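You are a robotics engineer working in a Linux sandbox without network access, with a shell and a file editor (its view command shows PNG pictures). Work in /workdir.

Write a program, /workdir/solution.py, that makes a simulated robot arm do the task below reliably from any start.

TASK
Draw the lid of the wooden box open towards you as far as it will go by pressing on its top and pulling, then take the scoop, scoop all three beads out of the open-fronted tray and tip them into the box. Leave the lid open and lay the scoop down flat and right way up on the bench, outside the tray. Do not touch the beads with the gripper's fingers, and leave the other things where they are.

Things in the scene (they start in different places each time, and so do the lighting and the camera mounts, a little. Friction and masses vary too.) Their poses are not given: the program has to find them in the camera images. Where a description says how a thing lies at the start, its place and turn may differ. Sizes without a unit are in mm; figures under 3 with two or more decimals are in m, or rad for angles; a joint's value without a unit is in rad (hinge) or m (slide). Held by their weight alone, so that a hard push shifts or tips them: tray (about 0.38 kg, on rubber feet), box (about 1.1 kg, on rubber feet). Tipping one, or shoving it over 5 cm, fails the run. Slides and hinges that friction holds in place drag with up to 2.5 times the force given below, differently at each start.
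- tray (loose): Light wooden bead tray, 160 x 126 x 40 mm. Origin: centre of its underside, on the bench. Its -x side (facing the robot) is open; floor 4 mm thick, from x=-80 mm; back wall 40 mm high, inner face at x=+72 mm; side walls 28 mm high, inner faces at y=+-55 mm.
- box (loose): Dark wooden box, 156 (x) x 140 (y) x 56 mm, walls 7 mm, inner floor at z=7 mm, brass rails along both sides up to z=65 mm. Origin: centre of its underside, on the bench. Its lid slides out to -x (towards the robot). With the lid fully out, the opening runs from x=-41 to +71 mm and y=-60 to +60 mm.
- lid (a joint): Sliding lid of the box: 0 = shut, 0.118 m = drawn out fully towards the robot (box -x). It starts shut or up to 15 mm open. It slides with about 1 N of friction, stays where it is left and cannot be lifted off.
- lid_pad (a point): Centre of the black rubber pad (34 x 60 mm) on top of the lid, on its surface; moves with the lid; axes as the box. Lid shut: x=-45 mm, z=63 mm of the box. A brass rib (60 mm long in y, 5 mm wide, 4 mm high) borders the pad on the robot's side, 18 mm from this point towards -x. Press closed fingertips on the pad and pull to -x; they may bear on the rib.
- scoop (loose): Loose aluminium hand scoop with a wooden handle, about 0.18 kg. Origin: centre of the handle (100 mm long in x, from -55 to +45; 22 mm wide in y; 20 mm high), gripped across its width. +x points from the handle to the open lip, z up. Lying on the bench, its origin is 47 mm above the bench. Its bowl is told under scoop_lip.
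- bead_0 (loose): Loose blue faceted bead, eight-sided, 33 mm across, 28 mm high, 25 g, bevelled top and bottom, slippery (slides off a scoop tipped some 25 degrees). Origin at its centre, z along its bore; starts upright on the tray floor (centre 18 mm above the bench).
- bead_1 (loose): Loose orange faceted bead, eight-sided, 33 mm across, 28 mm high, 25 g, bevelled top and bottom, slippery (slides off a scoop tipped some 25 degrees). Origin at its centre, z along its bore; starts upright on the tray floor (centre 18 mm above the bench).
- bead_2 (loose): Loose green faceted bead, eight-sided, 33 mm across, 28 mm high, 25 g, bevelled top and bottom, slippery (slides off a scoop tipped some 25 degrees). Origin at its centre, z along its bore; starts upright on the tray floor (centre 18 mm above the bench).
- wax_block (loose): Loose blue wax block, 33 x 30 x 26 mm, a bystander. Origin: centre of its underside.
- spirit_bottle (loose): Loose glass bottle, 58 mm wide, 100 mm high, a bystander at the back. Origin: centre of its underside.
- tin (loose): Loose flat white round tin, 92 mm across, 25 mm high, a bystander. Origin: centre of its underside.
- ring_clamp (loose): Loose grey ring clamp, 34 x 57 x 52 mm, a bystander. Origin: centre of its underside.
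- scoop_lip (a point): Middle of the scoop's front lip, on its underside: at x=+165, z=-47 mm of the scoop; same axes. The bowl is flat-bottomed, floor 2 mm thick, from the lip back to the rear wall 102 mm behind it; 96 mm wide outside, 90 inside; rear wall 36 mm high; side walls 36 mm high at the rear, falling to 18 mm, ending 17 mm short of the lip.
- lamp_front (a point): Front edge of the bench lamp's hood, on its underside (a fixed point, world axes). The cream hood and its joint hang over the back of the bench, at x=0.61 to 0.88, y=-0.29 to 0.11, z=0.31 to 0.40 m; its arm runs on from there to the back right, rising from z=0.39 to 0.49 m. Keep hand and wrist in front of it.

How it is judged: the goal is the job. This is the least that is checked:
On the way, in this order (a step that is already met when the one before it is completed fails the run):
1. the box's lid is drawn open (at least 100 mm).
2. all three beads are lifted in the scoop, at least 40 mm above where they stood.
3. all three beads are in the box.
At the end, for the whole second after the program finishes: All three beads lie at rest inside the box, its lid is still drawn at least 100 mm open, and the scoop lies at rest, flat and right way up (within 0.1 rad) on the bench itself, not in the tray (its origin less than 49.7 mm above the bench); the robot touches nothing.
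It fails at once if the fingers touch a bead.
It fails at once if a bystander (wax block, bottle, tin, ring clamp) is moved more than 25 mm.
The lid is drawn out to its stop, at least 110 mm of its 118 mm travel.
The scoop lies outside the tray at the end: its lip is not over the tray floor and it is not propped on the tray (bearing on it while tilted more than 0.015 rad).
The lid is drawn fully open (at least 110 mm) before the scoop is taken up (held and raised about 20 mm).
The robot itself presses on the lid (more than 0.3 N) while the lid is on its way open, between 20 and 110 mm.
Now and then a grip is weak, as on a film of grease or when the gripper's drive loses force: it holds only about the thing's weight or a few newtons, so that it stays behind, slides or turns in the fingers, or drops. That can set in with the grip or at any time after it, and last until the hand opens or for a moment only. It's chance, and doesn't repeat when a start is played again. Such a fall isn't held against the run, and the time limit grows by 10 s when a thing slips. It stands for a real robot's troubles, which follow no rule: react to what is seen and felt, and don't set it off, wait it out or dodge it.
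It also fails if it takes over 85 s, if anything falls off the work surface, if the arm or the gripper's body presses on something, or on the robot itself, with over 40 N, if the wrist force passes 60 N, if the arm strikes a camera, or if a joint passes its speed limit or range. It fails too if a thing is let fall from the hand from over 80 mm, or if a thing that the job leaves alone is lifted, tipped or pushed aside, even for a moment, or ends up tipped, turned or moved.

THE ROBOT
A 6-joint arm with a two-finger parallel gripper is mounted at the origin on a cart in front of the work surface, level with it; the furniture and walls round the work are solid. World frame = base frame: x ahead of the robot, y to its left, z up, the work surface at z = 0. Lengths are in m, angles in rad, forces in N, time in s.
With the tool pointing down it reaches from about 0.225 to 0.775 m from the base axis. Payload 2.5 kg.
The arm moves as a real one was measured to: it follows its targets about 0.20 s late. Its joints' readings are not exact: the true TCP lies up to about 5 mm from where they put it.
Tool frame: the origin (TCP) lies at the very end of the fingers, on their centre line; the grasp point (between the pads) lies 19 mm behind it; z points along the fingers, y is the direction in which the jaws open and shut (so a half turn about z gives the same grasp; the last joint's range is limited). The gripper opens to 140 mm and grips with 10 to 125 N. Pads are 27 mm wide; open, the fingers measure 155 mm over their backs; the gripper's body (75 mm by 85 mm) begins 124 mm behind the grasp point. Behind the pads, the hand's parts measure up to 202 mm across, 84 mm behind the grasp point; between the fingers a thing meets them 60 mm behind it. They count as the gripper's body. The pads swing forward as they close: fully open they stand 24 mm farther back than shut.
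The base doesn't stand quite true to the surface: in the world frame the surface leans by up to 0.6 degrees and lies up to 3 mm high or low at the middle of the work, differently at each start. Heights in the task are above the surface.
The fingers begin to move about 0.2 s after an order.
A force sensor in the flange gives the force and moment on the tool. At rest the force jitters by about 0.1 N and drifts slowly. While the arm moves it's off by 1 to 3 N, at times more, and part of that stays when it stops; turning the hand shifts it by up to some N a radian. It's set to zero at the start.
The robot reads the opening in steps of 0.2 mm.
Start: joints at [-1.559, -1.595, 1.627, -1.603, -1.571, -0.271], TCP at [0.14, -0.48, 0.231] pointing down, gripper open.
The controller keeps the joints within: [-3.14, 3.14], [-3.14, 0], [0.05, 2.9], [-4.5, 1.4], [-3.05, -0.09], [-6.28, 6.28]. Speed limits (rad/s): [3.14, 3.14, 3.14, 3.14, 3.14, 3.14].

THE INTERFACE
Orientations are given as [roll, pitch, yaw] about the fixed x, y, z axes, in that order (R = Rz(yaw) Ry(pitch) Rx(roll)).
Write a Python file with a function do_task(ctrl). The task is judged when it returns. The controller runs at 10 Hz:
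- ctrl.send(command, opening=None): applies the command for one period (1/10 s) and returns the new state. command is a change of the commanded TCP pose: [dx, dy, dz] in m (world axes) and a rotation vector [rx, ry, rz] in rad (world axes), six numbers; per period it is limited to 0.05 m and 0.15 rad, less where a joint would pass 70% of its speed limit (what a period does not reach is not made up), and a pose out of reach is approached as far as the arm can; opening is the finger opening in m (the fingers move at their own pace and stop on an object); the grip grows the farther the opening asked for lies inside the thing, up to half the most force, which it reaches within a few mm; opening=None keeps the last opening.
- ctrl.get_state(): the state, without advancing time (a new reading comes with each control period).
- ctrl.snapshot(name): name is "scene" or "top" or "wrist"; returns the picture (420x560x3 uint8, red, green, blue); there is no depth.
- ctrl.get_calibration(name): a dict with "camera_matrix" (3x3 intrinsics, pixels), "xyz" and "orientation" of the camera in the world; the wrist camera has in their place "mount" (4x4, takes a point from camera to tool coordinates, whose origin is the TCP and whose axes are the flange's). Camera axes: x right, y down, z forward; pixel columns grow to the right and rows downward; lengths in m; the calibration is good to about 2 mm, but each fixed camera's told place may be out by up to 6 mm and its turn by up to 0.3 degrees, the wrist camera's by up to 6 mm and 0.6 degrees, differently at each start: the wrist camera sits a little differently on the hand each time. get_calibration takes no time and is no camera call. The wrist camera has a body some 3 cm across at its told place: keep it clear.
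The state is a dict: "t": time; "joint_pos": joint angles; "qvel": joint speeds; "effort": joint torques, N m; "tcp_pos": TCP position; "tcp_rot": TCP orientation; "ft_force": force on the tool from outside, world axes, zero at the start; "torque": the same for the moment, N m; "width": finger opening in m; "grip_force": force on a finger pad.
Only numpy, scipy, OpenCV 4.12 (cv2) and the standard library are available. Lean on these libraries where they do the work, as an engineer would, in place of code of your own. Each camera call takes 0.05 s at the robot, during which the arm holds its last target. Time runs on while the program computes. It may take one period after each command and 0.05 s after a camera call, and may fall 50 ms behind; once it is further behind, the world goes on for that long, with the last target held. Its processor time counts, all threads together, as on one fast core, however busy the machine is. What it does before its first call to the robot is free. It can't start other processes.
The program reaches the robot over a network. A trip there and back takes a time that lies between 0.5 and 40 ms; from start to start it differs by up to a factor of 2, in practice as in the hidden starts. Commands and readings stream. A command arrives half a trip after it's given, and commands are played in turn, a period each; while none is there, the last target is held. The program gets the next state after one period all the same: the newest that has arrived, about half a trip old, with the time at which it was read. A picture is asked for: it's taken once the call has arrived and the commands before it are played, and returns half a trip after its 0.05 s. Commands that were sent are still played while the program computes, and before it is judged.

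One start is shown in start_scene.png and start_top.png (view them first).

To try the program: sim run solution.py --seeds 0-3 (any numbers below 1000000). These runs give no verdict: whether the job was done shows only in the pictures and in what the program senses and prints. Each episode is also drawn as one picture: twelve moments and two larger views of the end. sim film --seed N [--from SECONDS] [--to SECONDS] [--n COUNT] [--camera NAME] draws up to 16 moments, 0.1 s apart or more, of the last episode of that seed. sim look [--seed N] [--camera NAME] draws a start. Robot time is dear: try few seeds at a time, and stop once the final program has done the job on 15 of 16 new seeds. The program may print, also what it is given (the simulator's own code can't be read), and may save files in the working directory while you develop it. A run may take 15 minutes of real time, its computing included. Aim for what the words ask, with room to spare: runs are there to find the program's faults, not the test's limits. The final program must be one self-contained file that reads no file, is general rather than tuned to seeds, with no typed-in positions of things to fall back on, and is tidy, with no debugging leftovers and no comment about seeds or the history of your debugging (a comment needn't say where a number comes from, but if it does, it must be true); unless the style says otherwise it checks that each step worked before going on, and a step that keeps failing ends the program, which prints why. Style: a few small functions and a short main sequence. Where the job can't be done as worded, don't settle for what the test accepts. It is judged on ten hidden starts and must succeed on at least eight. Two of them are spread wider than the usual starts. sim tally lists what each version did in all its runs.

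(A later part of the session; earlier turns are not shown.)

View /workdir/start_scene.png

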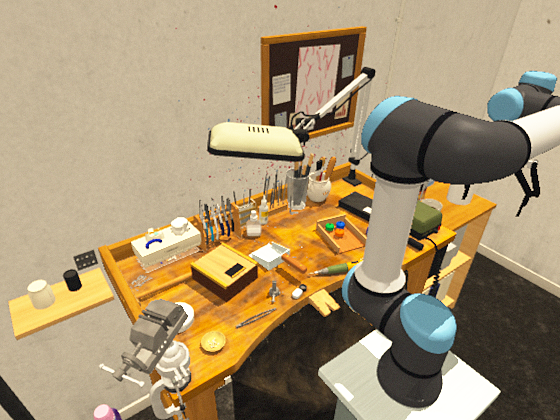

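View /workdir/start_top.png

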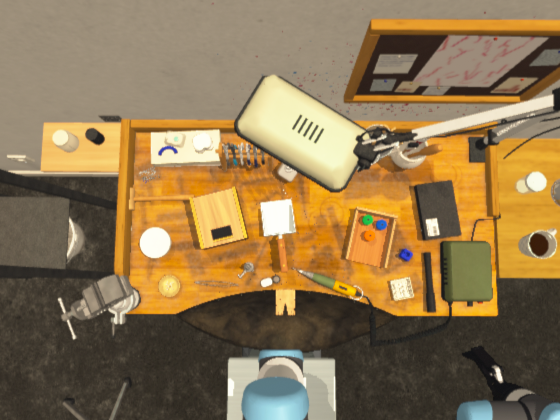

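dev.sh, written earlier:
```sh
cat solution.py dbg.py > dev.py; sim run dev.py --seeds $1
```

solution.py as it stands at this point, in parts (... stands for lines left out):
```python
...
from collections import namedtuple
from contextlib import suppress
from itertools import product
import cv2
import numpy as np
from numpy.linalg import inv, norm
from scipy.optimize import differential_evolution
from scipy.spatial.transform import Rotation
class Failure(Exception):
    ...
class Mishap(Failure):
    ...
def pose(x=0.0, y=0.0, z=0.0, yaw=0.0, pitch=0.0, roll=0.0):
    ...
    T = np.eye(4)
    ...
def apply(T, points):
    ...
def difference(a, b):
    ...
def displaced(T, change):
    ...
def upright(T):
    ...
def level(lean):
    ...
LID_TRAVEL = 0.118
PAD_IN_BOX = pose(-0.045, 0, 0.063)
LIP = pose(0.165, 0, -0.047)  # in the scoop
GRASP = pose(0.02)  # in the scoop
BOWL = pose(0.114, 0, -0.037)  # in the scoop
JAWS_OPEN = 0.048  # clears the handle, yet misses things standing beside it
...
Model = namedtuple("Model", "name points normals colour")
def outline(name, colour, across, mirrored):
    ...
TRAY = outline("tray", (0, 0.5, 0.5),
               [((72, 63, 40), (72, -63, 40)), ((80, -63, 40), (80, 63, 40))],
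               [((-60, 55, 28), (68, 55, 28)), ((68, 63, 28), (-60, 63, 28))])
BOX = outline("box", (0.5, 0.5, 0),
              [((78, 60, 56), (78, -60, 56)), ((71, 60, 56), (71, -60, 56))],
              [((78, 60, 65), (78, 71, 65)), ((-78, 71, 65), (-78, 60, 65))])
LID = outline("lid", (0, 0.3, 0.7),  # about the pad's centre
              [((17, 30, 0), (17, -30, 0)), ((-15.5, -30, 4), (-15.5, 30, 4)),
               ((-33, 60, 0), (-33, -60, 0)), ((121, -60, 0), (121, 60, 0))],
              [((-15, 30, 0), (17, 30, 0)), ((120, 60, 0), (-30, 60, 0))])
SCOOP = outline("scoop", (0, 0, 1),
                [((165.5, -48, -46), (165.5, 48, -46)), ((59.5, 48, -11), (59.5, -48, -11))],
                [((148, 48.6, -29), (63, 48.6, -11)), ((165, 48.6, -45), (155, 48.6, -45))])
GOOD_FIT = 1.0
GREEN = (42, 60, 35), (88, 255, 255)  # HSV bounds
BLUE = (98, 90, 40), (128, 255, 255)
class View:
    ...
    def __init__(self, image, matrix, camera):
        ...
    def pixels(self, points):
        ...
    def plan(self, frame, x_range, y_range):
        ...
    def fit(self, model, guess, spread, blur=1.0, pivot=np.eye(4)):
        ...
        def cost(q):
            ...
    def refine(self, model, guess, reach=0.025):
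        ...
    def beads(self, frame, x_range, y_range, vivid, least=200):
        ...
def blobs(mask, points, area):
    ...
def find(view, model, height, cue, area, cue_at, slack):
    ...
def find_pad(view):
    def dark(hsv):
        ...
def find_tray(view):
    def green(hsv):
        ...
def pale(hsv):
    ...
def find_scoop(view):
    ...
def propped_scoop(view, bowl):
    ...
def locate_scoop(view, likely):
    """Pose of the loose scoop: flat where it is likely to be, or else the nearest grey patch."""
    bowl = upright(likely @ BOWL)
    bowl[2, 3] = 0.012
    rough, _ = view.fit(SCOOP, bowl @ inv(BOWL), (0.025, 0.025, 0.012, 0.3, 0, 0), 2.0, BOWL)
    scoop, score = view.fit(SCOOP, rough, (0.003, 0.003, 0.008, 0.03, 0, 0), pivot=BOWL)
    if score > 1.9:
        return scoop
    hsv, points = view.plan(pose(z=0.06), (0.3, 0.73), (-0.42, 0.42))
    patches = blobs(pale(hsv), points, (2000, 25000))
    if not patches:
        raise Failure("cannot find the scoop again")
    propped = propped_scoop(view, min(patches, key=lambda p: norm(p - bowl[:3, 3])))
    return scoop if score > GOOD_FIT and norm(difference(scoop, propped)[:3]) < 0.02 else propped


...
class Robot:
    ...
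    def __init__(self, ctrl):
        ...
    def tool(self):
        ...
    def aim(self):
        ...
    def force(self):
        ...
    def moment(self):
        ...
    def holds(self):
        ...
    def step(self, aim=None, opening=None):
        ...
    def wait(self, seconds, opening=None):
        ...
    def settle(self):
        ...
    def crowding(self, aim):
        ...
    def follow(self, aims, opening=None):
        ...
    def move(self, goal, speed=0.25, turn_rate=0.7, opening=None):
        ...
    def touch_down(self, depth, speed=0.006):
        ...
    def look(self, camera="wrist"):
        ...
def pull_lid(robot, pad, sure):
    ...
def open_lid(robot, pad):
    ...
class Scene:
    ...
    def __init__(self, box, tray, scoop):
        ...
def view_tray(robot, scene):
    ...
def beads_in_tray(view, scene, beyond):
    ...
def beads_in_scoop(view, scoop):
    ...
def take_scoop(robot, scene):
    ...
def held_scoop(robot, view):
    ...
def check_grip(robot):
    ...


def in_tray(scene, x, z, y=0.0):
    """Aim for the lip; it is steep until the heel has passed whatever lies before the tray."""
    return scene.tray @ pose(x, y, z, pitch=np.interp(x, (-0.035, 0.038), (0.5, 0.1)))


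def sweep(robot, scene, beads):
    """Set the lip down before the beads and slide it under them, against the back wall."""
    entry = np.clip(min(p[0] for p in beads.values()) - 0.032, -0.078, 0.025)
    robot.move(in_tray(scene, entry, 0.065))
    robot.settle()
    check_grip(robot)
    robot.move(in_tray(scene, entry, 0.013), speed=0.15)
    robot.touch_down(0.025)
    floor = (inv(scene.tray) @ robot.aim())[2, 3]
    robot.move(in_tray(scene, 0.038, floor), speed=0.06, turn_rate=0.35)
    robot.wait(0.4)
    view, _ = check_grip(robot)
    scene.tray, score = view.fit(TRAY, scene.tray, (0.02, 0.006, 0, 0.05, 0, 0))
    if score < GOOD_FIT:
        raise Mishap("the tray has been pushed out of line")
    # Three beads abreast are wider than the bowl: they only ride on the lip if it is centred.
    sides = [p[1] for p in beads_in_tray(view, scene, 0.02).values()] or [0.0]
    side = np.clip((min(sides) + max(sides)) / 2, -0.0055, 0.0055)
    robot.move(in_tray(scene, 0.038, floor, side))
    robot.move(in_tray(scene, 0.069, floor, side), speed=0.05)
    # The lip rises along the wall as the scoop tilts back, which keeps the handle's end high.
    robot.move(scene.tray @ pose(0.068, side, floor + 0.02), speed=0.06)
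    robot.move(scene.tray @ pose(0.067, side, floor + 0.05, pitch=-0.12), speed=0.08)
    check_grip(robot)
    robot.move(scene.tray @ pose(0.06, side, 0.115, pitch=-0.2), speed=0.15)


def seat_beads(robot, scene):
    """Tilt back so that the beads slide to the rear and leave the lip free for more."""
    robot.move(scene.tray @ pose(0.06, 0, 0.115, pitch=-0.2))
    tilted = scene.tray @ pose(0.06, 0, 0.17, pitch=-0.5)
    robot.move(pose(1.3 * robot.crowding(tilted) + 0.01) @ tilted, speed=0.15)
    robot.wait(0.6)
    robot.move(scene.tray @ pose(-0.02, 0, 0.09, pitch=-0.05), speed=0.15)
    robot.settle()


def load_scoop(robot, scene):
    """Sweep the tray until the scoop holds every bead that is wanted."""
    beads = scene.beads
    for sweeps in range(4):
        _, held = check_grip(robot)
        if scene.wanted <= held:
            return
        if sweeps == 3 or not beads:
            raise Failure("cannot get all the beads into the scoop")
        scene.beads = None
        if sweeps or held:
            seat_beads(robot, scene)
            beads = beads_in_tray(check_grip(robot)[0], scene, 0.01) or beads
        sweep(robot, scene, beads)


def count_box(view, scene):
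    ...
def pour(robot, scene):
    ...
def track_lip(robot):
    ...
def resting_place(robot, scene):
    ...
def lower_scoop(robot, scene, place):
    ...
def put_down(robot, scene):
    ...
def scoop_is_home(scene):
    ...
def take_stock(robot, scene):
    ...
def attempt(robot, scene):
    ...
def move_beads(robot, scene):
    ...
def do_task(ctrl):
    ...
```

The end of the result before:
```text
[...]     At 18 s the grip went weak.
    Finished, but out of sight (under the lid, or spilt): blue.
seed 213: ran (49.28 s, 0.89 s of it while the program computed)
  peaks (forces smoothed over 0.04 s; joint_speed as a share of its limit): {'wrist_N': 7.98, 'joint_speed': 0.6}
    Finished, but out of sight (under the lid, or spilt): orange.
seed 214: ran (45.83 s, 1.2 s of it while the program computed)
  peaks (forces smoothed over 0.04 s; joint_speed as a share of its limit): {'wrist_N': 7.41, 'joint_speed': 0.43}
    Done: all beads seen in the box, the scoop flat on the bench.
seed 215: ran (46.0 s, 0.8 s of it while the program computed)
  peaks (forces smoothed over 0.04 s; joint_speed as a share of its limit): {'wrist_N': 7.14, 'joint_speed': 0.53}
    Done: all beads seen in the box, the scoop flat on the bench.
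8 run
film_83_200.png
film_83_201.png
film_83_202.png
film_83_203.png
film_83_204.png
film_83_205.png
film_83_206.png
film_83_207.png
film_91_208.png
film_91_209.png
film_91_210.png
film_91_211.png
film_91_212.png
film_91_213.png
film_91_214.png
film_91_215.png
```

```bash
cd /workdir; sim film --seed 211 --from 19 --to 41 --n 16 --camera wrist; sim film --seed 211 --from 41 --to 75 --n 16 --camera wrist
```

View /workdir/pics/film_91_211.png

```text
picture: /workdir/pics/part_2_211.png
picture: /workdir/pics/part_3_211.png
```

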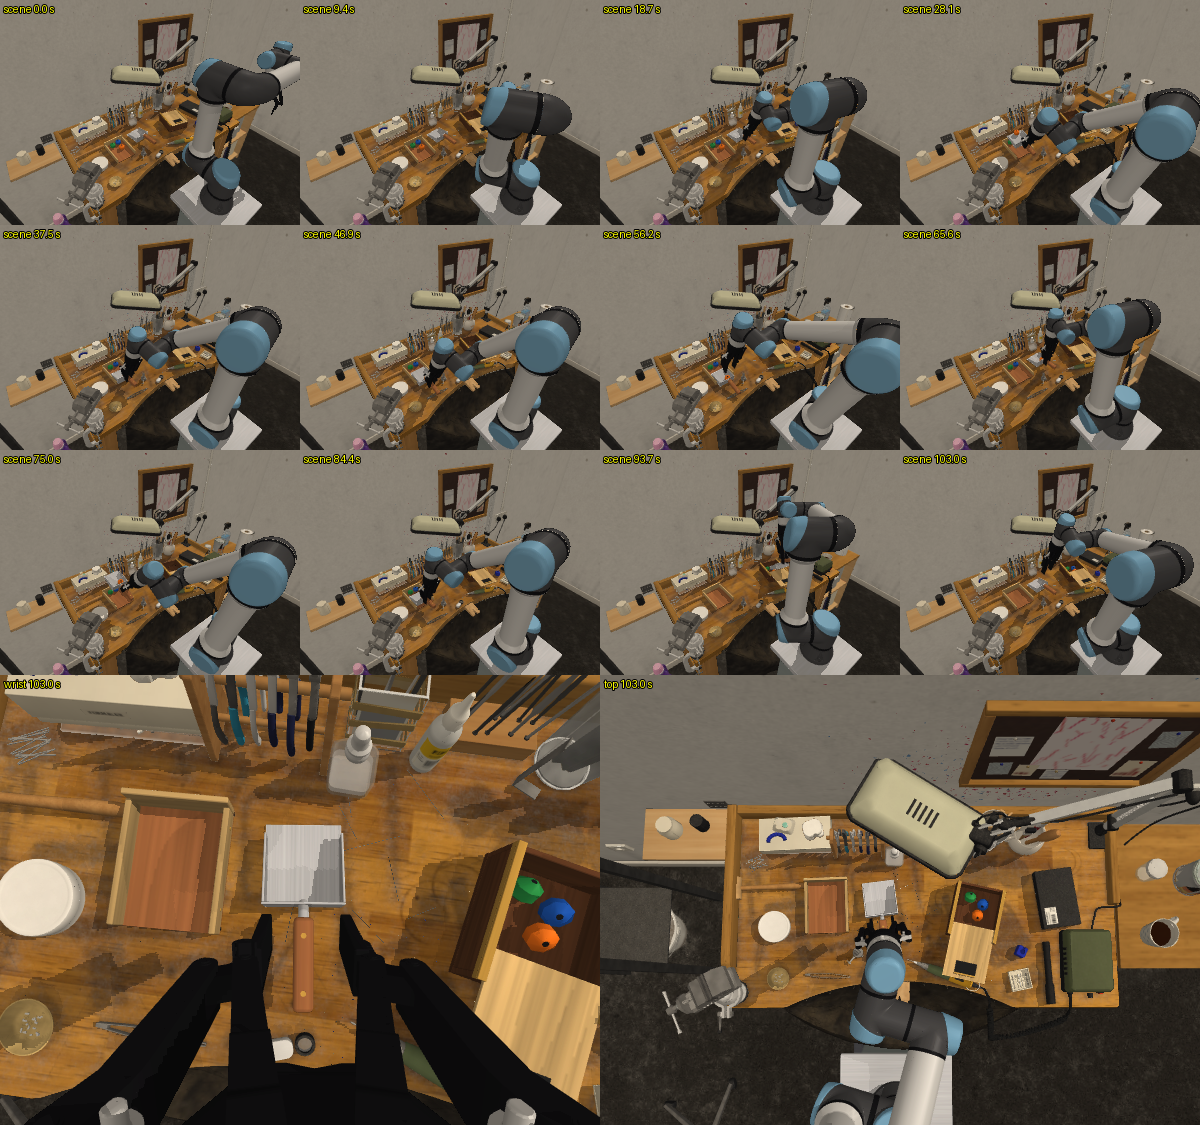

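View /workdir/pics/part_2_211.png

View /workdir/pics/part_3_211.png

```bash
cd /workdir; sh dev.sh 211 | grep -v "  find"
```

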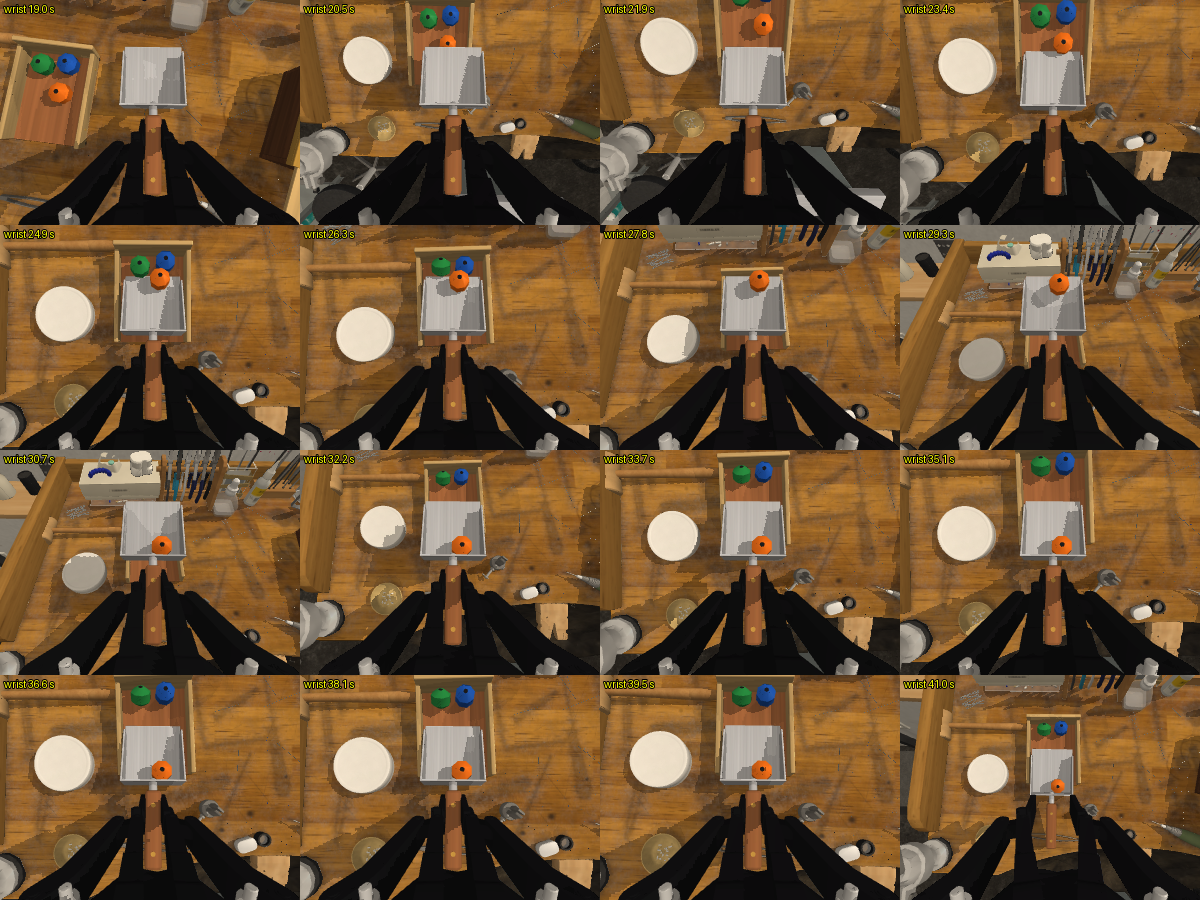

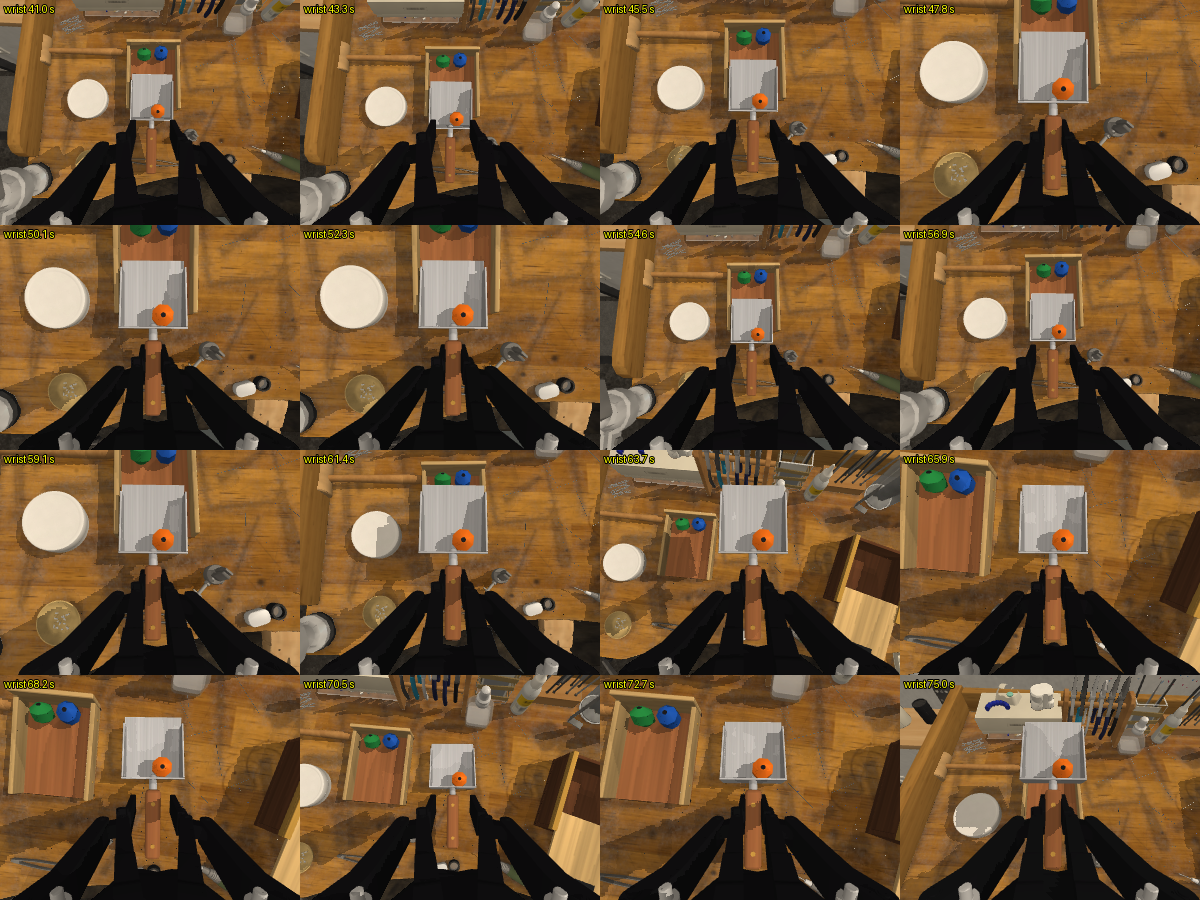

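```text
seed 211: ran (51.45 s, 0.97 s of it while the program computed)
  peaks (forces smoothed over 0.04 s; joint_speed as a share of its limit): {'wrist_N': 9.78, 'joint_speed': 0.42}
  printed:
    inject None
    key 398153
      fit lid 1.87 [ 0.0061 -0.0023 -0.0001  0.      0.     -0.0108]
      fit lid 1.85 [-0.0394  0.0088  0.0026  0.      0.     -0.0031]
    left -0.0015 1.3
      fit tray 1.79 [ 0.0084  0.0034  0.0019  0.      0.     -0.0201]
    beads {'blue': [50.0, -20.0], 'green': [44.0, 20.0], 'orange': [0.0, -16.0]}
      locate 2.41 [0.493 0.032 0.048]
      locate 2.35 [0.493 0.034 0.048]
      grip 19.4 {}
      grip 21.2 {}
       scores 1.89 1.88 [ 0.    -0.    -0.     0.002 -0.004  0.004]
      grip 26.4 {'orange': [152.0, -10.0]}
    sweep -0.032 0.0028 1.58 [-0.02   0.02  -0.008] 179
       scores 1.76 1.73 [ 0.    -0.     0.001  0.002  0.014  0.001]
      grip 29.4 {'blue': [152.0, -30.0], 'green': [152.0, 22.0], 'orange': [134.0, -4.0]}
      grip 30.4 {'blue': [152.0, -30.0], 'green': [152.0, 22.0], 'orange': [134.0, -4.0]}
      grip 32.9 {'blue': [152.0, -30.0], 'green': [152.0, 22.0], 'orange': [134.0, -4.0]}
      grip 36.2 {}
    droop 0.014 [ 0.145  0.001 -0.049]
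      locate 2.4 [0.491 0.033 0.047]
    Done: all beads seen in the box, the scoop flat on the bench.
seed 211 drawn, picture: /workdir/pics/film_92_211.png
1 run
```

```bash
cd /workdir; python3 - <<'E'
import pickle,glob,numpy as np
from solution import pose
np.set_printoptions(suppress=True,linewidth=220)
for f in sorted(glob.glob('data/run_*')):
    log,P=pickle.load(open(f,'rb')); z=np.array([abs(c[2]+.0006)<1e-7 and abs(c[:2]).max()<1e-7 for c,o,s in log]).astype(int)
    F=np.array([s['ft_force'][2] for c,o,s in log]); M=np.array([s['torque']@pose(0,0,0,*s['tcp_rot'][::-1])[:3,1] for c,o,s in log])
    d=np.diff(np.r_[0,z,0])
    for a,b in list(zip(np.where(d==1)[0],np.where(d==-1)[0]))[1:2]:
        if b-a>5: print(f[9:15],b-a,'noiseF %.1f M %.2f'%((F[a:b-3]-F[a-1]).max(),abs(M[a:b-3]-M[a-1]).max()),(F[b-3:b+2]-F[a-1]).round(1),(M[b-3:b+2]-M[a-1]).round(2))
E
```

```text
366896 18 noiseF 0.2 M 0.01 [0.2 1.8 3.4 5.  3.8] [0.01 0.03 0.06 0.09 0.45]
377853 18 noiseF 0.4 M 0.01 [0.7 2.1 3.8 5.4 3. ] [0.01 0.04 0.06 0.07 0.58]
379582 20 noiseF 1.2 M 0.04 [0.3 1.2 2.7 4.2 3.2] [0.05 0.05 0.05 0.04 0.37]
380114 16 noiseF 0.4 M 0.02 [-0.2  0.6  2.5  3.4  2.5] [-0.01  0.02  0.08  0.13  0.43]
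381398 18 noiseF 0.7 M 0.02 [0.3 1.1 3.  4.4 2.7] [-0.01 -0.02 -0.06 -0.11  0.34]
384767 18 noiseF 0.9 M 0.02 [0.8 1.1 3.3 4.6 3. ] [0.02 0.03 0.05 0.07 0.5 ]
385267 24 noiseF 0.3 M 0.03 [0.  2.3 4.4 6.5 4.1] [ 0.   -0.1  -0.26 -0.46  0.16]
385825 21 noiseF 0.0 M 0.02 [-0.   2.1  3.6  5.3  3.8] [-0.04 -0.1  -0.15 -0.22  0.28]
389111 18 noiseF 0.8 M 0.01 [0.3 0.8 2.8 4.8 3. ] [-0.   -0.01 -0.15 -0.28  0.16]
391972 18 noiseF 1.0 M 0.01 [1.2 2.1 2.9 3.  1.9] [-0.01 -0.    0.01  0.02  0.22]
392774 20 noiseF 0.5 M 0.01 [0.8 2.5 4.4 6.3 3.7] [0.05 0.13 0.19 0.25 0.81]
394874 20 noiseF 0.5 M 0.01 [0.4 1.1 3.3 5.1 2.9] [ 0.01 -0.05 -0.15 -0.22  0.25]
398153 20 noiseF 0.5 M 0.01 [-0.3  0.7  3.   4.8  2.5] [ 0.   -0.03 -0.15 -0.26  0.28]
402355 22 noiseF 0.2 M 0.04 [-0.3  2.1  3.8  5.3  2.5] [ 0.01 -0.03 -0.08 -0.11  0.45]
402720 19 noiseF 1.0 M 0.03 [1.1 1.7 3.3 4.8 3.3] [ 0.03  0.03  0.   -0.01  0.34]
403604 21 noiseF 1.2 M 0.03 [0.2 1.9 3.4 5.3 3.3] [-0.02  0.    0.01  0.03  0.46]
407950 18 noiseF 0.2 M 0.01 [0.9 2.3 3.7 4.9 2.6] [ 0.   -0.01 -0.03 -0.04  0.48]
408858 13 noiseF -0.1 M 0.02 [-0.1 -0.2  0.5  0.8  0.9] [-0.    0.01 -0.14  0.01  0.01]
417448 20 noiseF -0.1 M 0.02 [-0.4  0.9  2.5  3.9  2.4] [-0.    0.03  0.04  0.06  0.5 ]
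419314 15 noiseF 0.4 M 0.01 [-0.2 -0.2  1.1  2.   1.3] [-0.02 -0.    0.17  0.33  0.49]
420729 20 noiseF 0.1 M 0.01 [-0.3 -0.5 -0.1 -0.6 -0.1] [-0.   -0.01 -0.01 -0.01 -0.  ]
```

```bash
cd /workdir; python3 - <<'E'
s=open('debug_version.py').read()
def R(a,b):
    global s
    assert a in s,a
    s=s.replace(a,b)
R('''    floor = (inv(scene.tray) @ robot.aim())[2, 3]
    robot.move(in_tray(scene, 0.038, floor), speed''','''    robot.move(in_tray(scene, 0.038, robot.aim()[2, 3] - scene.tray[2, 3]), speed''')
R('''    scene.tray, score = view.fit(TRAY, scene.tray, (0.02, 0.006, 0, 0.05, 0, 0))
    if score < GOOD_FIT:
        raise Mishap("the tray has been pushed out of line")
''','''    floor = robot.aim()[2, 3] - scene.tray[2, 3]  # after the check, which may correct the tip
    track_tray(view, scene)
''')
R("round(score, 2), np.round(sides","np.round(sides")
R('''def sweep(''','''def track_tray(view, scene):
    """Allow for the tray having been nudged by the scoop."""
    scene.tray, score = view.fit(TRAY, scene.tray, (0.035, 0.008, 0, 0.08, 0, 0))
    print("track", round(score, 2), scene.tray[:2, 3].round(4))  #D
    if score < GOOD_FIT:
        raise Mishap("the tray has been pushed out of line")


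def sweep(''')
R('''            beads = beads_in_tray(check_grip(robot)[0], scene, 0.01) or beads
''','''            view, _ = check_grip(robot)
            track_tray(view, scene)
            beads = beads_in_tray(view, scene, 0.01) or beads
''')
R("robot.move(scene.tray @ pose(-0.02, 0, 0.09, pitch=-0.05), speed=0.15)","robot.move(scene.tray @ pose(-0.03, 0, 0.09, pitch=-0.1), speed=0.15)")
R('''    return scoop if score > GOOD_FIT and norm(difference(scoop, propped)[:3]) < 0.02 else propped
''','''    gap = difference(scoop @ BOWL, propped @ BOWL)
    agree = norm(gap[:3]) < 0.015 and norm(gap[3:]) < 0.25
    return scoop if score > GOOD_FIT and agree else propped
''')
open('debug_version.py','w').write(s)
open('solution.py','w').write(''.join(l for l in s.splitlines(True) if not l.rstrip().endswith('#D')))
E
for s in 207 212 213; do sim film --seed $s --n 1 --camera top >/dev/null; done; ls -t pics | head -3
echo '{398153:(40,1,.0224),403604:(75,999,.0216)}' > inject.txt; sh dev.sh 211,6 | grep -v "  find\|  fit"; python3 off.py 2>&1 | tail -3
```

```text
part_6_213.png
part_5_212.png
part_4_207.png
seed 211: ran (48.19 s, 1.2 s of it while the program computed)
  peaks (forces smoothed over 0.04 s; joint_speed as a share of its limit): {'wrist_N': 7.1, 'joint_speed': 0.42}
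  printed:
    inject (40, 1, 0.0224)
    key 398153
    left -0.0016 1.31
    beads {'blue': [50.0, -20.0], 'green': [44.0, 20.0], 'orange': [0.0, -16.0]}
      locate 2.41 [0.492 0.032 0.048]
      locate 2.35 [0.493 0.033 0.048]
      grip 19.4 {}
      grip 21.2 {}
       scores 1.31 2.03 [ 0.005  0.    -0.017  0.    -0.065 -0.002]
    adopt 0.010605637984974403
      grip 25.0 {'orange': [148.0, -10.0]}
    track 1.69 [0.5534 0.2076]
    sweep -0.032 0.003 [-0.02   0.02  -0.008] 179
       scores 1.82 1.75 [-0.    -0.    -0.011  0.002 -0.118  0.   ]
      grip 28.1 {'blue': [152.0, -28.0], 'green': [152.0, 22.0], 'orange': [132.0, -4.0]}
      grip 29.1 {'blue': [152.0, -28.0], 'green': [152.0, 22.0], 'orange': [132.0, -4.0]}
      grip 31.6 {'blue': [152.0, -30.0], 'green': [152.0, 22.0], 'orange': [132.0, -4.0]}
      grip 34.9 {}
    droop -0.05 [ 0.152  0.001 -0.058]
      locate 2.4 [0.491 0.032 0.049]
    Done: all beads seen in the box, the scoop flat on the bench.
seed 6: ran (69.69 s, 1.16 s of it while the program computed)
  peaks (forces smoothed over 0.04 s; joint_speed as a share of its limit): {'wrist_N': 5.78, 'joint_speed': 0.39}
  printed:
    inject (75, 999, 0.0216)
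    key 403604
    left -0.0015 1.78
    beads {'blue': [2.0, -20.0], 'green': [52.0, 20.0], 'orange': [44.0, -24.0]}
      locate 2.48 [ 0.436 -0.033  0.053]
      locate 2.42 [ 0.437 -0.034  0.053]
      grip 20.8 {}
      grip 22.7 {}
    At 28 s the grip went weak.
    droop 0.012 [ 0.146 -0.001 -0.048]
      locate 2.16 [0.453 0.18  0.059]
    beads {'blue': [20.0, -16.0], 'green': [52.0, 20.0], 'orange': [54.0, -24.0]}
      locate 2.17 [0.453 0.179 0.058]
      locate 2.2 [0.455 0.178 0.057]
      grip 37.8 {'blue': [152.0, -20.0]}
      grip 41.6 {'blue': [82.0, -20.0]}
    track 1.42 [0.5798 0.197 ]
      grip 42.9 {'blue': [82.0, -20.0]}
      grip 47.4 {'blue': [82.0, -20.0]}
    track 1.8 [0.5811 0.1946]
    sweep 0.016 0.0022 [ 0.02  -0.024] 183
       scores 1.83 1.78 [-0.    -0.001  0.003  0.     0.025  0.006]
      grip 50.4 {'blue': [82.0, -20.0], 'green': [152.0, 22.0], 'orange': [152.0, -24.0]}
      grip 51.4 {'blue': [82.0, -20.0], 'green': [152.0, 22.0], 'orange': [152.0, -24.0]}
      grip 54.0 {'blue': [82.0, -20.0], 'green': [152.0, 22.0], 'orange': [152.0, -24.0]}
      grip 57.3 {}
    droop 0.022 [ 0.145 -0.    -0.05 ]
      locate 2.5 [ 0.433 -0.033  0.054]
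    Done: all beads seen in the box, the scoop flat on the bench.
seed 6 drawn, picture: /workdir/pics/film_94_6.png
seed 211 drawn, picture: /workdir/pics/film_94_211.png
2 run
    c=C(); r=Robot(c); box=pose(b[0],b[1],0,b[2]); tray=pose(t[0],t[1],0,t[2]); scoop=pose(sc[0],sc[1],.047,sc[2]); lean=grip_lean(box)
                                                                                                                         ^^^^^^^^^
NameError: name 'grip_lean' is not defined
```

```bash
cd /workdir; sim film --seed 207 --from 35 --to 37.4 --n 16 --camera wrist; sim film --seed 212 --from 41.5 --to 44.5 --n 16 --camera wrist; sim film --seed 213 --from 33.5 --to 36.5 --n 16 --camera wrist; python3 - <<'E'
import cv2,glob,os,numpy as np
fs=sorted(glob.glob('pics/part_*'),key=os.path.getmtime)[-3:]
rows=[]
for f in fs:
    im=cv2.imread(f); t=[im[225*(i//4):225*(i//4)+150,300*(i%4)+95:300*(i%4)+215] for i in range(16)]
    rows.append(np.hstack(t))
ends=[cv2.imread(glob.glob('pics/film_*_%d.png'%s)[0])[675:,600:] for s in (207,212,213)]
cv2.imwrite('m.png',np.vstack(rows+[cv2.resize(np.hstack([e[120:330,150:460] for e in ends]),(1920,433))]))
E
```

View /workdir/m.png

```text
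picture: /workdir/pics/part_7_207.png
picture: /workdir/pics/part_8_212.png
picture: /workdir/pics/part_9_213.png
```

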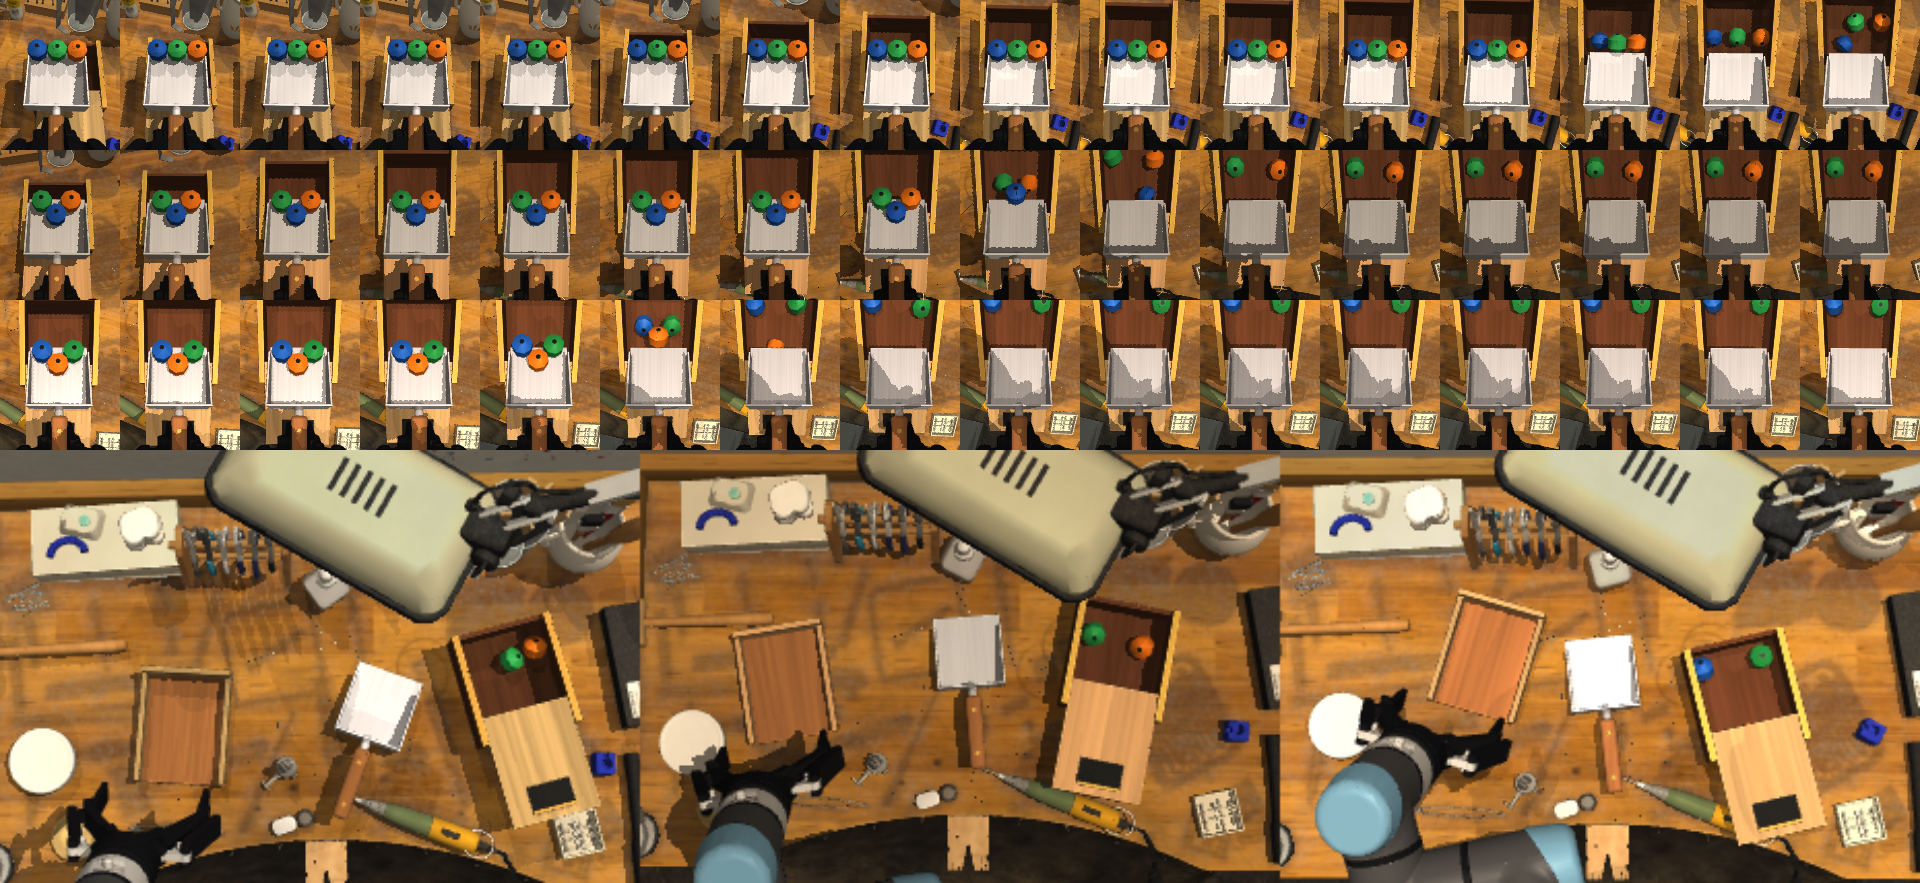

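```bash
cd /workdir; grep -n "print\|#D" solution.py; awk 'length>100' solution.py; md5sum solution.py; sim run solution.py --seeds 300-307 | grep -v "printed\|drawn"; sim run solution.py --seeds 308-315 | grep -v "printed\|drawn"; python3 - <<'E'
import cv2,glob,numpy as np
e=[cv2.resize(cv2.imread(glob.glob('pics/film_*_%d.png'%s)[0])[675:,600:][140:335,150:460],None,fx=1.55,fy=1.55,interpolation=2) for s in range(300,316)]
cv2.imwrite('m.png',np.vstack([np.hstack(e[i:i+4]) for i in range(0,16,4)]))
E
```

View /workdir/m.png

```text
628:        print(f"At {robot.state['t']:.0f} s {mishap}.")
653:        print(f"Stopped: {failure}.")
655:    print(f"Finished, but out of sight (under the lid, or spilt): {', '.join(scene.unseen)}."
    robot.move(in_tray(scene, 0.038, robot.aim()[2, 3] - scene.tray[2, 3]), speed=0.06, turn_rate=0.35)
7e229dc7f1cb510b6c582a2dea55bbad  solution.py
seed 300: ran (45.15 s, 1.52 s of it while the program computed)
  peaks (forces smoothed over 0.04 s; joint_speed as a share of its limit): {'wrist_N': 7.86, 'joint_speed': 0.44}
    Done: all beads seen in the box, the scoop flat on the bench.
seed 301: ran (45.97 s, 1.57 s of it while the program computed)
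  peaks (forces smoothed over 0.04 s; joint_speed as a share of its limit): {'wrist_N': 8.76, 'joint_speed': 0.6}
    Done: all beads seen in the box, the scoop flat on the bench.
seed 302: ran (47.41 s, 0.93 s of it while the program computed)
  peaks (forces smoothed over 0.04 s; joint_speed as a share of its limit): {'wrist_N': 6.11, 'joint_speed': 0.54}
    Done: all beads seen in the box, the scoop flat on the bench.
seed 303: ran (57.63 s, 1.54 s of it while the program computed)
  peaks (forces smoothed over 0.04 s; joint_speed as a share of its limit): {'wrist_N': 8.63, 'joint_speed': 0.52}
    At 21 s the grip went weak.
    Done: all beads seen in the box, the scoop flat on the bench.
seed 304: ran (48.6 s, 1.48 s of it while the program computed)
  peaks (forces smoothed over 0.04 s; joint_speed as a share of its limit): {'wrist_N': 7.07, 'joint_speed': 0.52}
    Done: all beads seen in the box, the scoop flat on the bench.
seed 305: ran (48.88 s, 1.21 s of it while the program computed)
  peaks (forces smoothed over 0.04 s; joint_speed as a share of its limit): {'wrist_N': 9.12, 'joint_speed': 0.43}
    Finished, but out of sight (under the lid, or spilt): green.
seed 306: ran (45.85 s, 0.62 s of it while the program computed)
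  peaks (forces smoothed over 0.04 s; joint_speed as a share of its limit): {'wrist_N': 6.91, 'joint_speed': 0.52}
    Done: all beads seen in the box, the scoop flat on the bench.
seed 307: ran (48.28 s, 1.71 s of it while the program computed)
  peaks (forces smoothed over 0.04 s; joint_speed as a share of its limit): {'wrist_N': 7.83, 'joint_speed': 0.5}
    Done: all beads seen in the box, the scoop flat on the bench.
8 run
seed 308: ran (67.53 s, 1.53 s of it while the program computed)
  peaks (forces smoothed over 0.04 s; joint_speed as a share of its limit): {'wrist_N': 9.37, 'joint_speed': 0.54}
    At 24 s the scoop slipped in the fingers.
    Done: all beads seen in the box, the scoop flat on the bench.
seed 309: ran (46.83 s, 1.27 s of it while the program computed)
  peaks (forces smoothed over 0.04 s; joint_speed as a share of its limit): {'wrist_N': 8.4, 'joint_speed': 0.39}
    Done: all beads seen in the box, the scoop flat on the bench.
seed 310: ran (48.45 s, 1.57 s of it while the program computed)
  peaks (forces smoothed over 0.04 s; joint_speed as a share of its limit): {'wrist_N': 8.42, 'joint_speed': 0.53}
    Done: all beads seen in the box, the scoop flat on the bench.
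seed 311: ran (49.78 s, 1.25 s of it while the program computed)
  peaks (forces smoothed over 0.04 s; joint_speed as a share of its limit): {'wrist_N': 9.18, 'joint_speed': 0.46}
    Finished, but out of sight (under the lid, or spilt): orange.
seed 312: ran (65.19 s, 1.52 s of it while the program computed)
  peaks (forces smoothed over 0.04 s; joint_speed as a share of its limit): {'wrist_N': 7.73, 'joint_speed': 0.5}
    At 20 s the grip went weak.
    At 29 s the grip went weak.
    Done: all beads seen in the box, the scoop flat on the bench.
seed 313: ran (49.11 s, 1.14 s of it while the program computed)
  peaks (forces smoothed over 0.04 s; joint_speed as a share of its limit): {'wrist_N': 6.37, 'joint_speed': 0.43}
    Done: all beads seen in the box, the scoop flat on the bench.
seed 314: ran (49.73 s, 1.33 s of it while the program computed)
  peaks (forces smoothed over 0.04 s; joint_speed as a share of its limit): {'wrist_N': 8.06, 'joint_speed': 0.52}
    Done: all beads seen in the box, the scoop flat on the bench.
seed 315: ran (47.79 s, 0.84 s of it while the program computed)
  peaks (forces smoothed over 0.04 s; joint_speed as a share of its limit): {'wrist_N': 7.04, 'joint_speed': 0.53}
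    Done: all beads seen in the box, the scoop flat on the bench.
8 run
```

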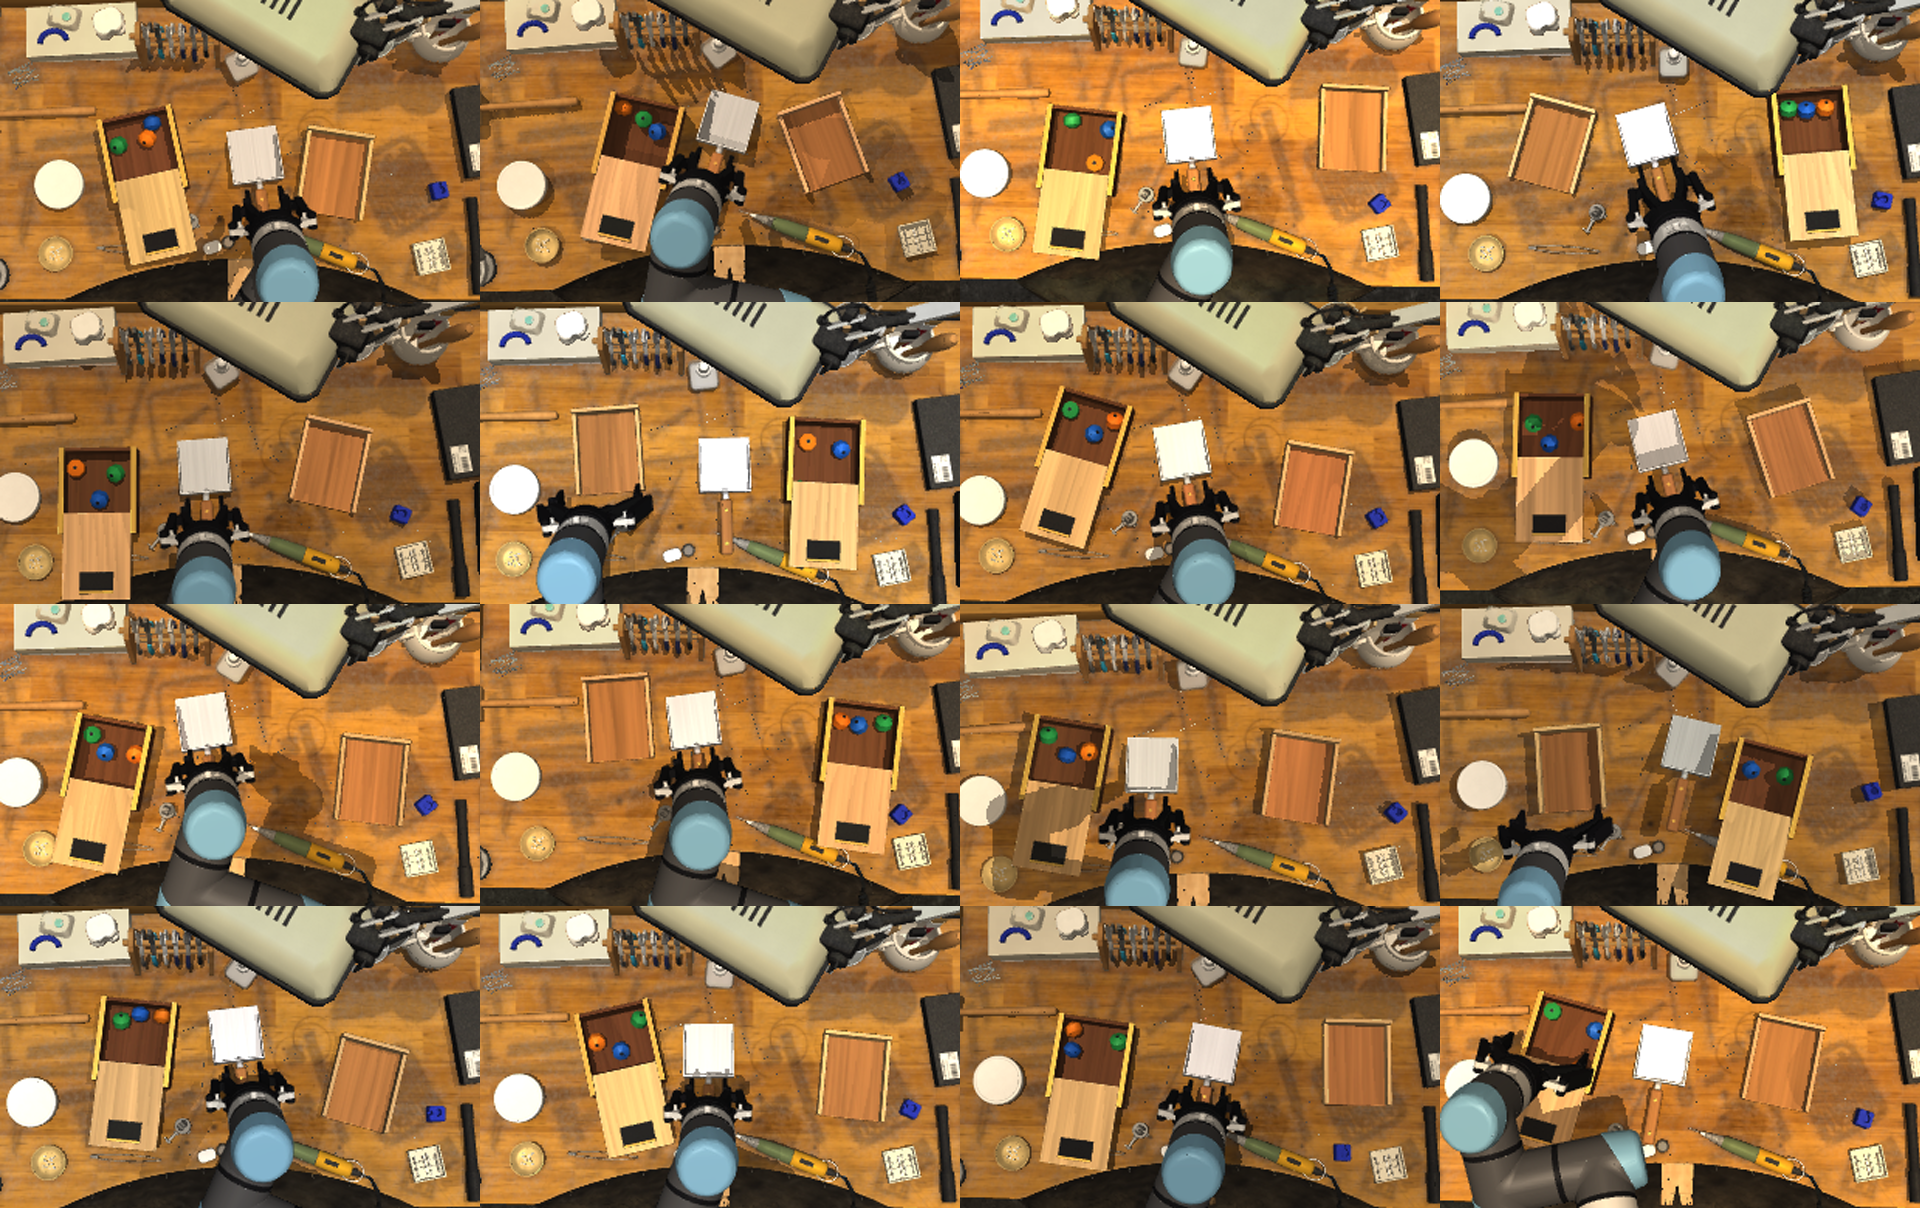

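```bash
cd /workdir; sim film --seed 305 --from 33.2 --to 35.6 --n 16 --camera wrist; sim film --seed 311 --from 34 --to 36.4 --n 16 --camera wrist; sim film --seed 308 --from 20 --to 35 --n 16 --camera wrist; python3 - <<'E'
import cv2,glob,os,numpy as np
fs=sorted(glob.glob('pics/part_*'),key=os.path.getmtime)[-3:]
rows=[np.hstack([cv2.imread(f)[225*(i//4):225*(i//4)+150,300*(i%4)+95:300*(i%4)+215] for i in range(16)]) for f in fs[:2]]
im=cv2.imread(fs[2]); t=[im[225*(i//4):225*(i//4)+225,300*(i%4):300*(i%4)+300] for i in range(16)]
cv2.imwrite('m.png',np.vstack(rows+[cv2.resize(np.vstack([np.hstack(t[:8]),np.hstack(t[8:])]),(1920,360))]))
E
sim tally | tail -8; md5sum solution.py
```

View /workdir/m.png

```text
picture: /workdir/pics/part_10_305.png
picture: /workdir/pics/part_11_311.png
picture: /workdir/pics/part_12_308.png
version 11, dev.py: 8 runs, on seeds 3,7-13; peak wrist force 27 N, highest fall 62 mm, largest shift of a thing to be left alone 8 mm
version 12, dev.py: 8 runs, on seeds 3,5,14-19; peak wrist force 41 N, highest fall 173 mm, largest shift of a thing to be left alone 37 mm
version 13, dev.py: 4 runs, on seeds 3,5,8,15; peak wrist force 9 N, highest fall 42 mm, largest shift of a thing to be left alone 8 mm
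version 14, solution.py: 8 runs, on seeds 100-107; peak wrist force 9 N, highest fall 44 mm, largest shift of a thing to be left alone 8 mm
version 15, solution.py: 16 runs, on seeds 200-215; peak wrist force 21 N, highest fall 44 mm, largest shift of a thing to be left alone 28 mm
version 16, dev.py: 1 runs, on seeds 211; peak wrist force 10 N, highest fall 44 mm, largest shift of a thing to be left alone 0 mm
version 17, dev.py: 2 runs, on seeds 6,211; peak wrist force 7 N, highest fall 45 mm, largest shift of a thing to be left alone 0 mm
version 18, solution.py as it stands: 16 runs, on seeds 300-315; peak wrist force 9 N, highest fall 44 mm, largest shift of a thing to be left alone 8 mm
7e229dc7f1cb510b6c582a2dea55bbad  solution.py
```

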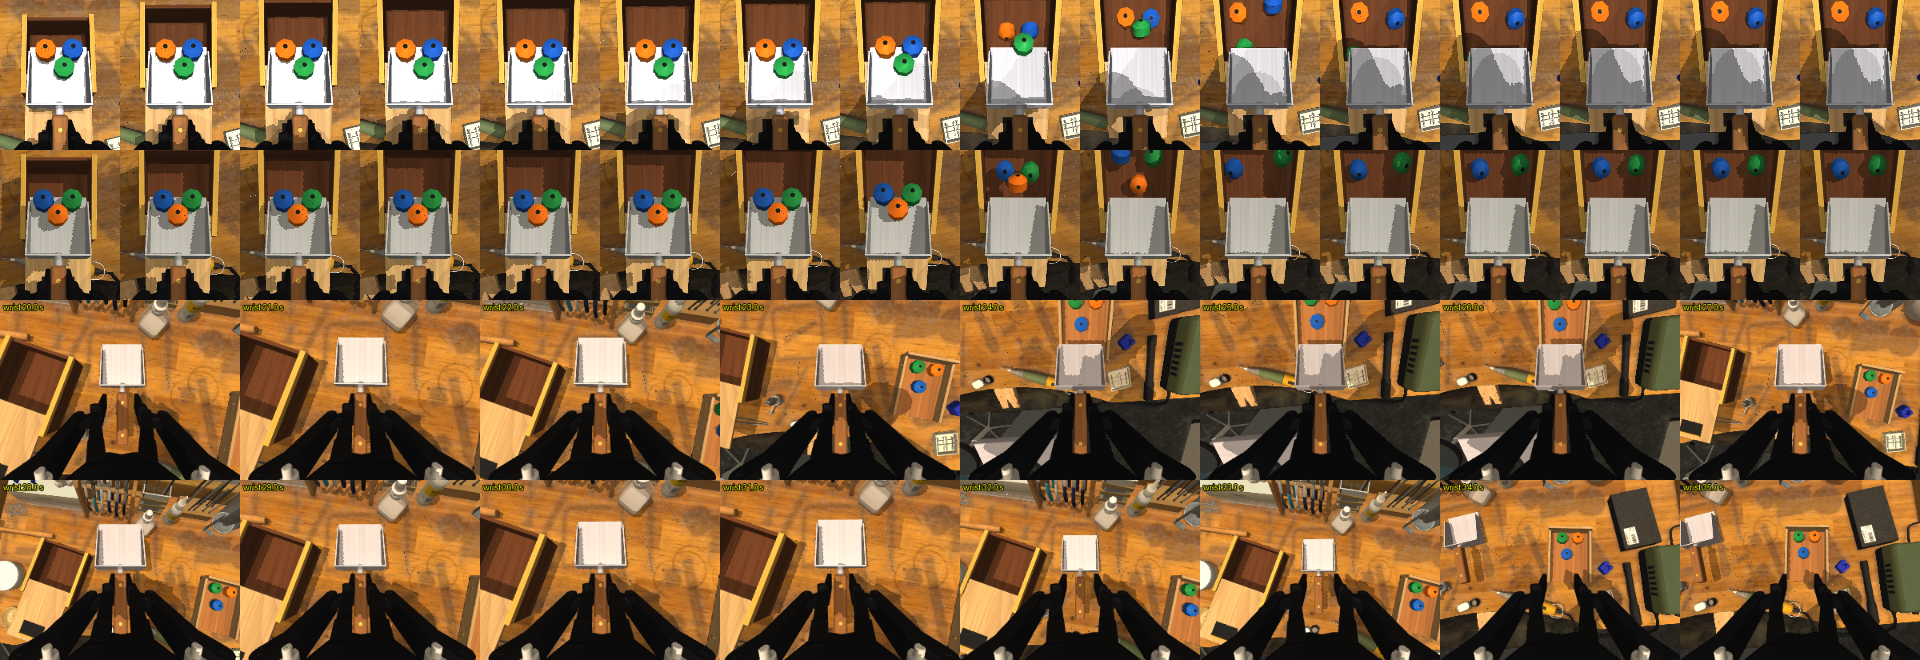

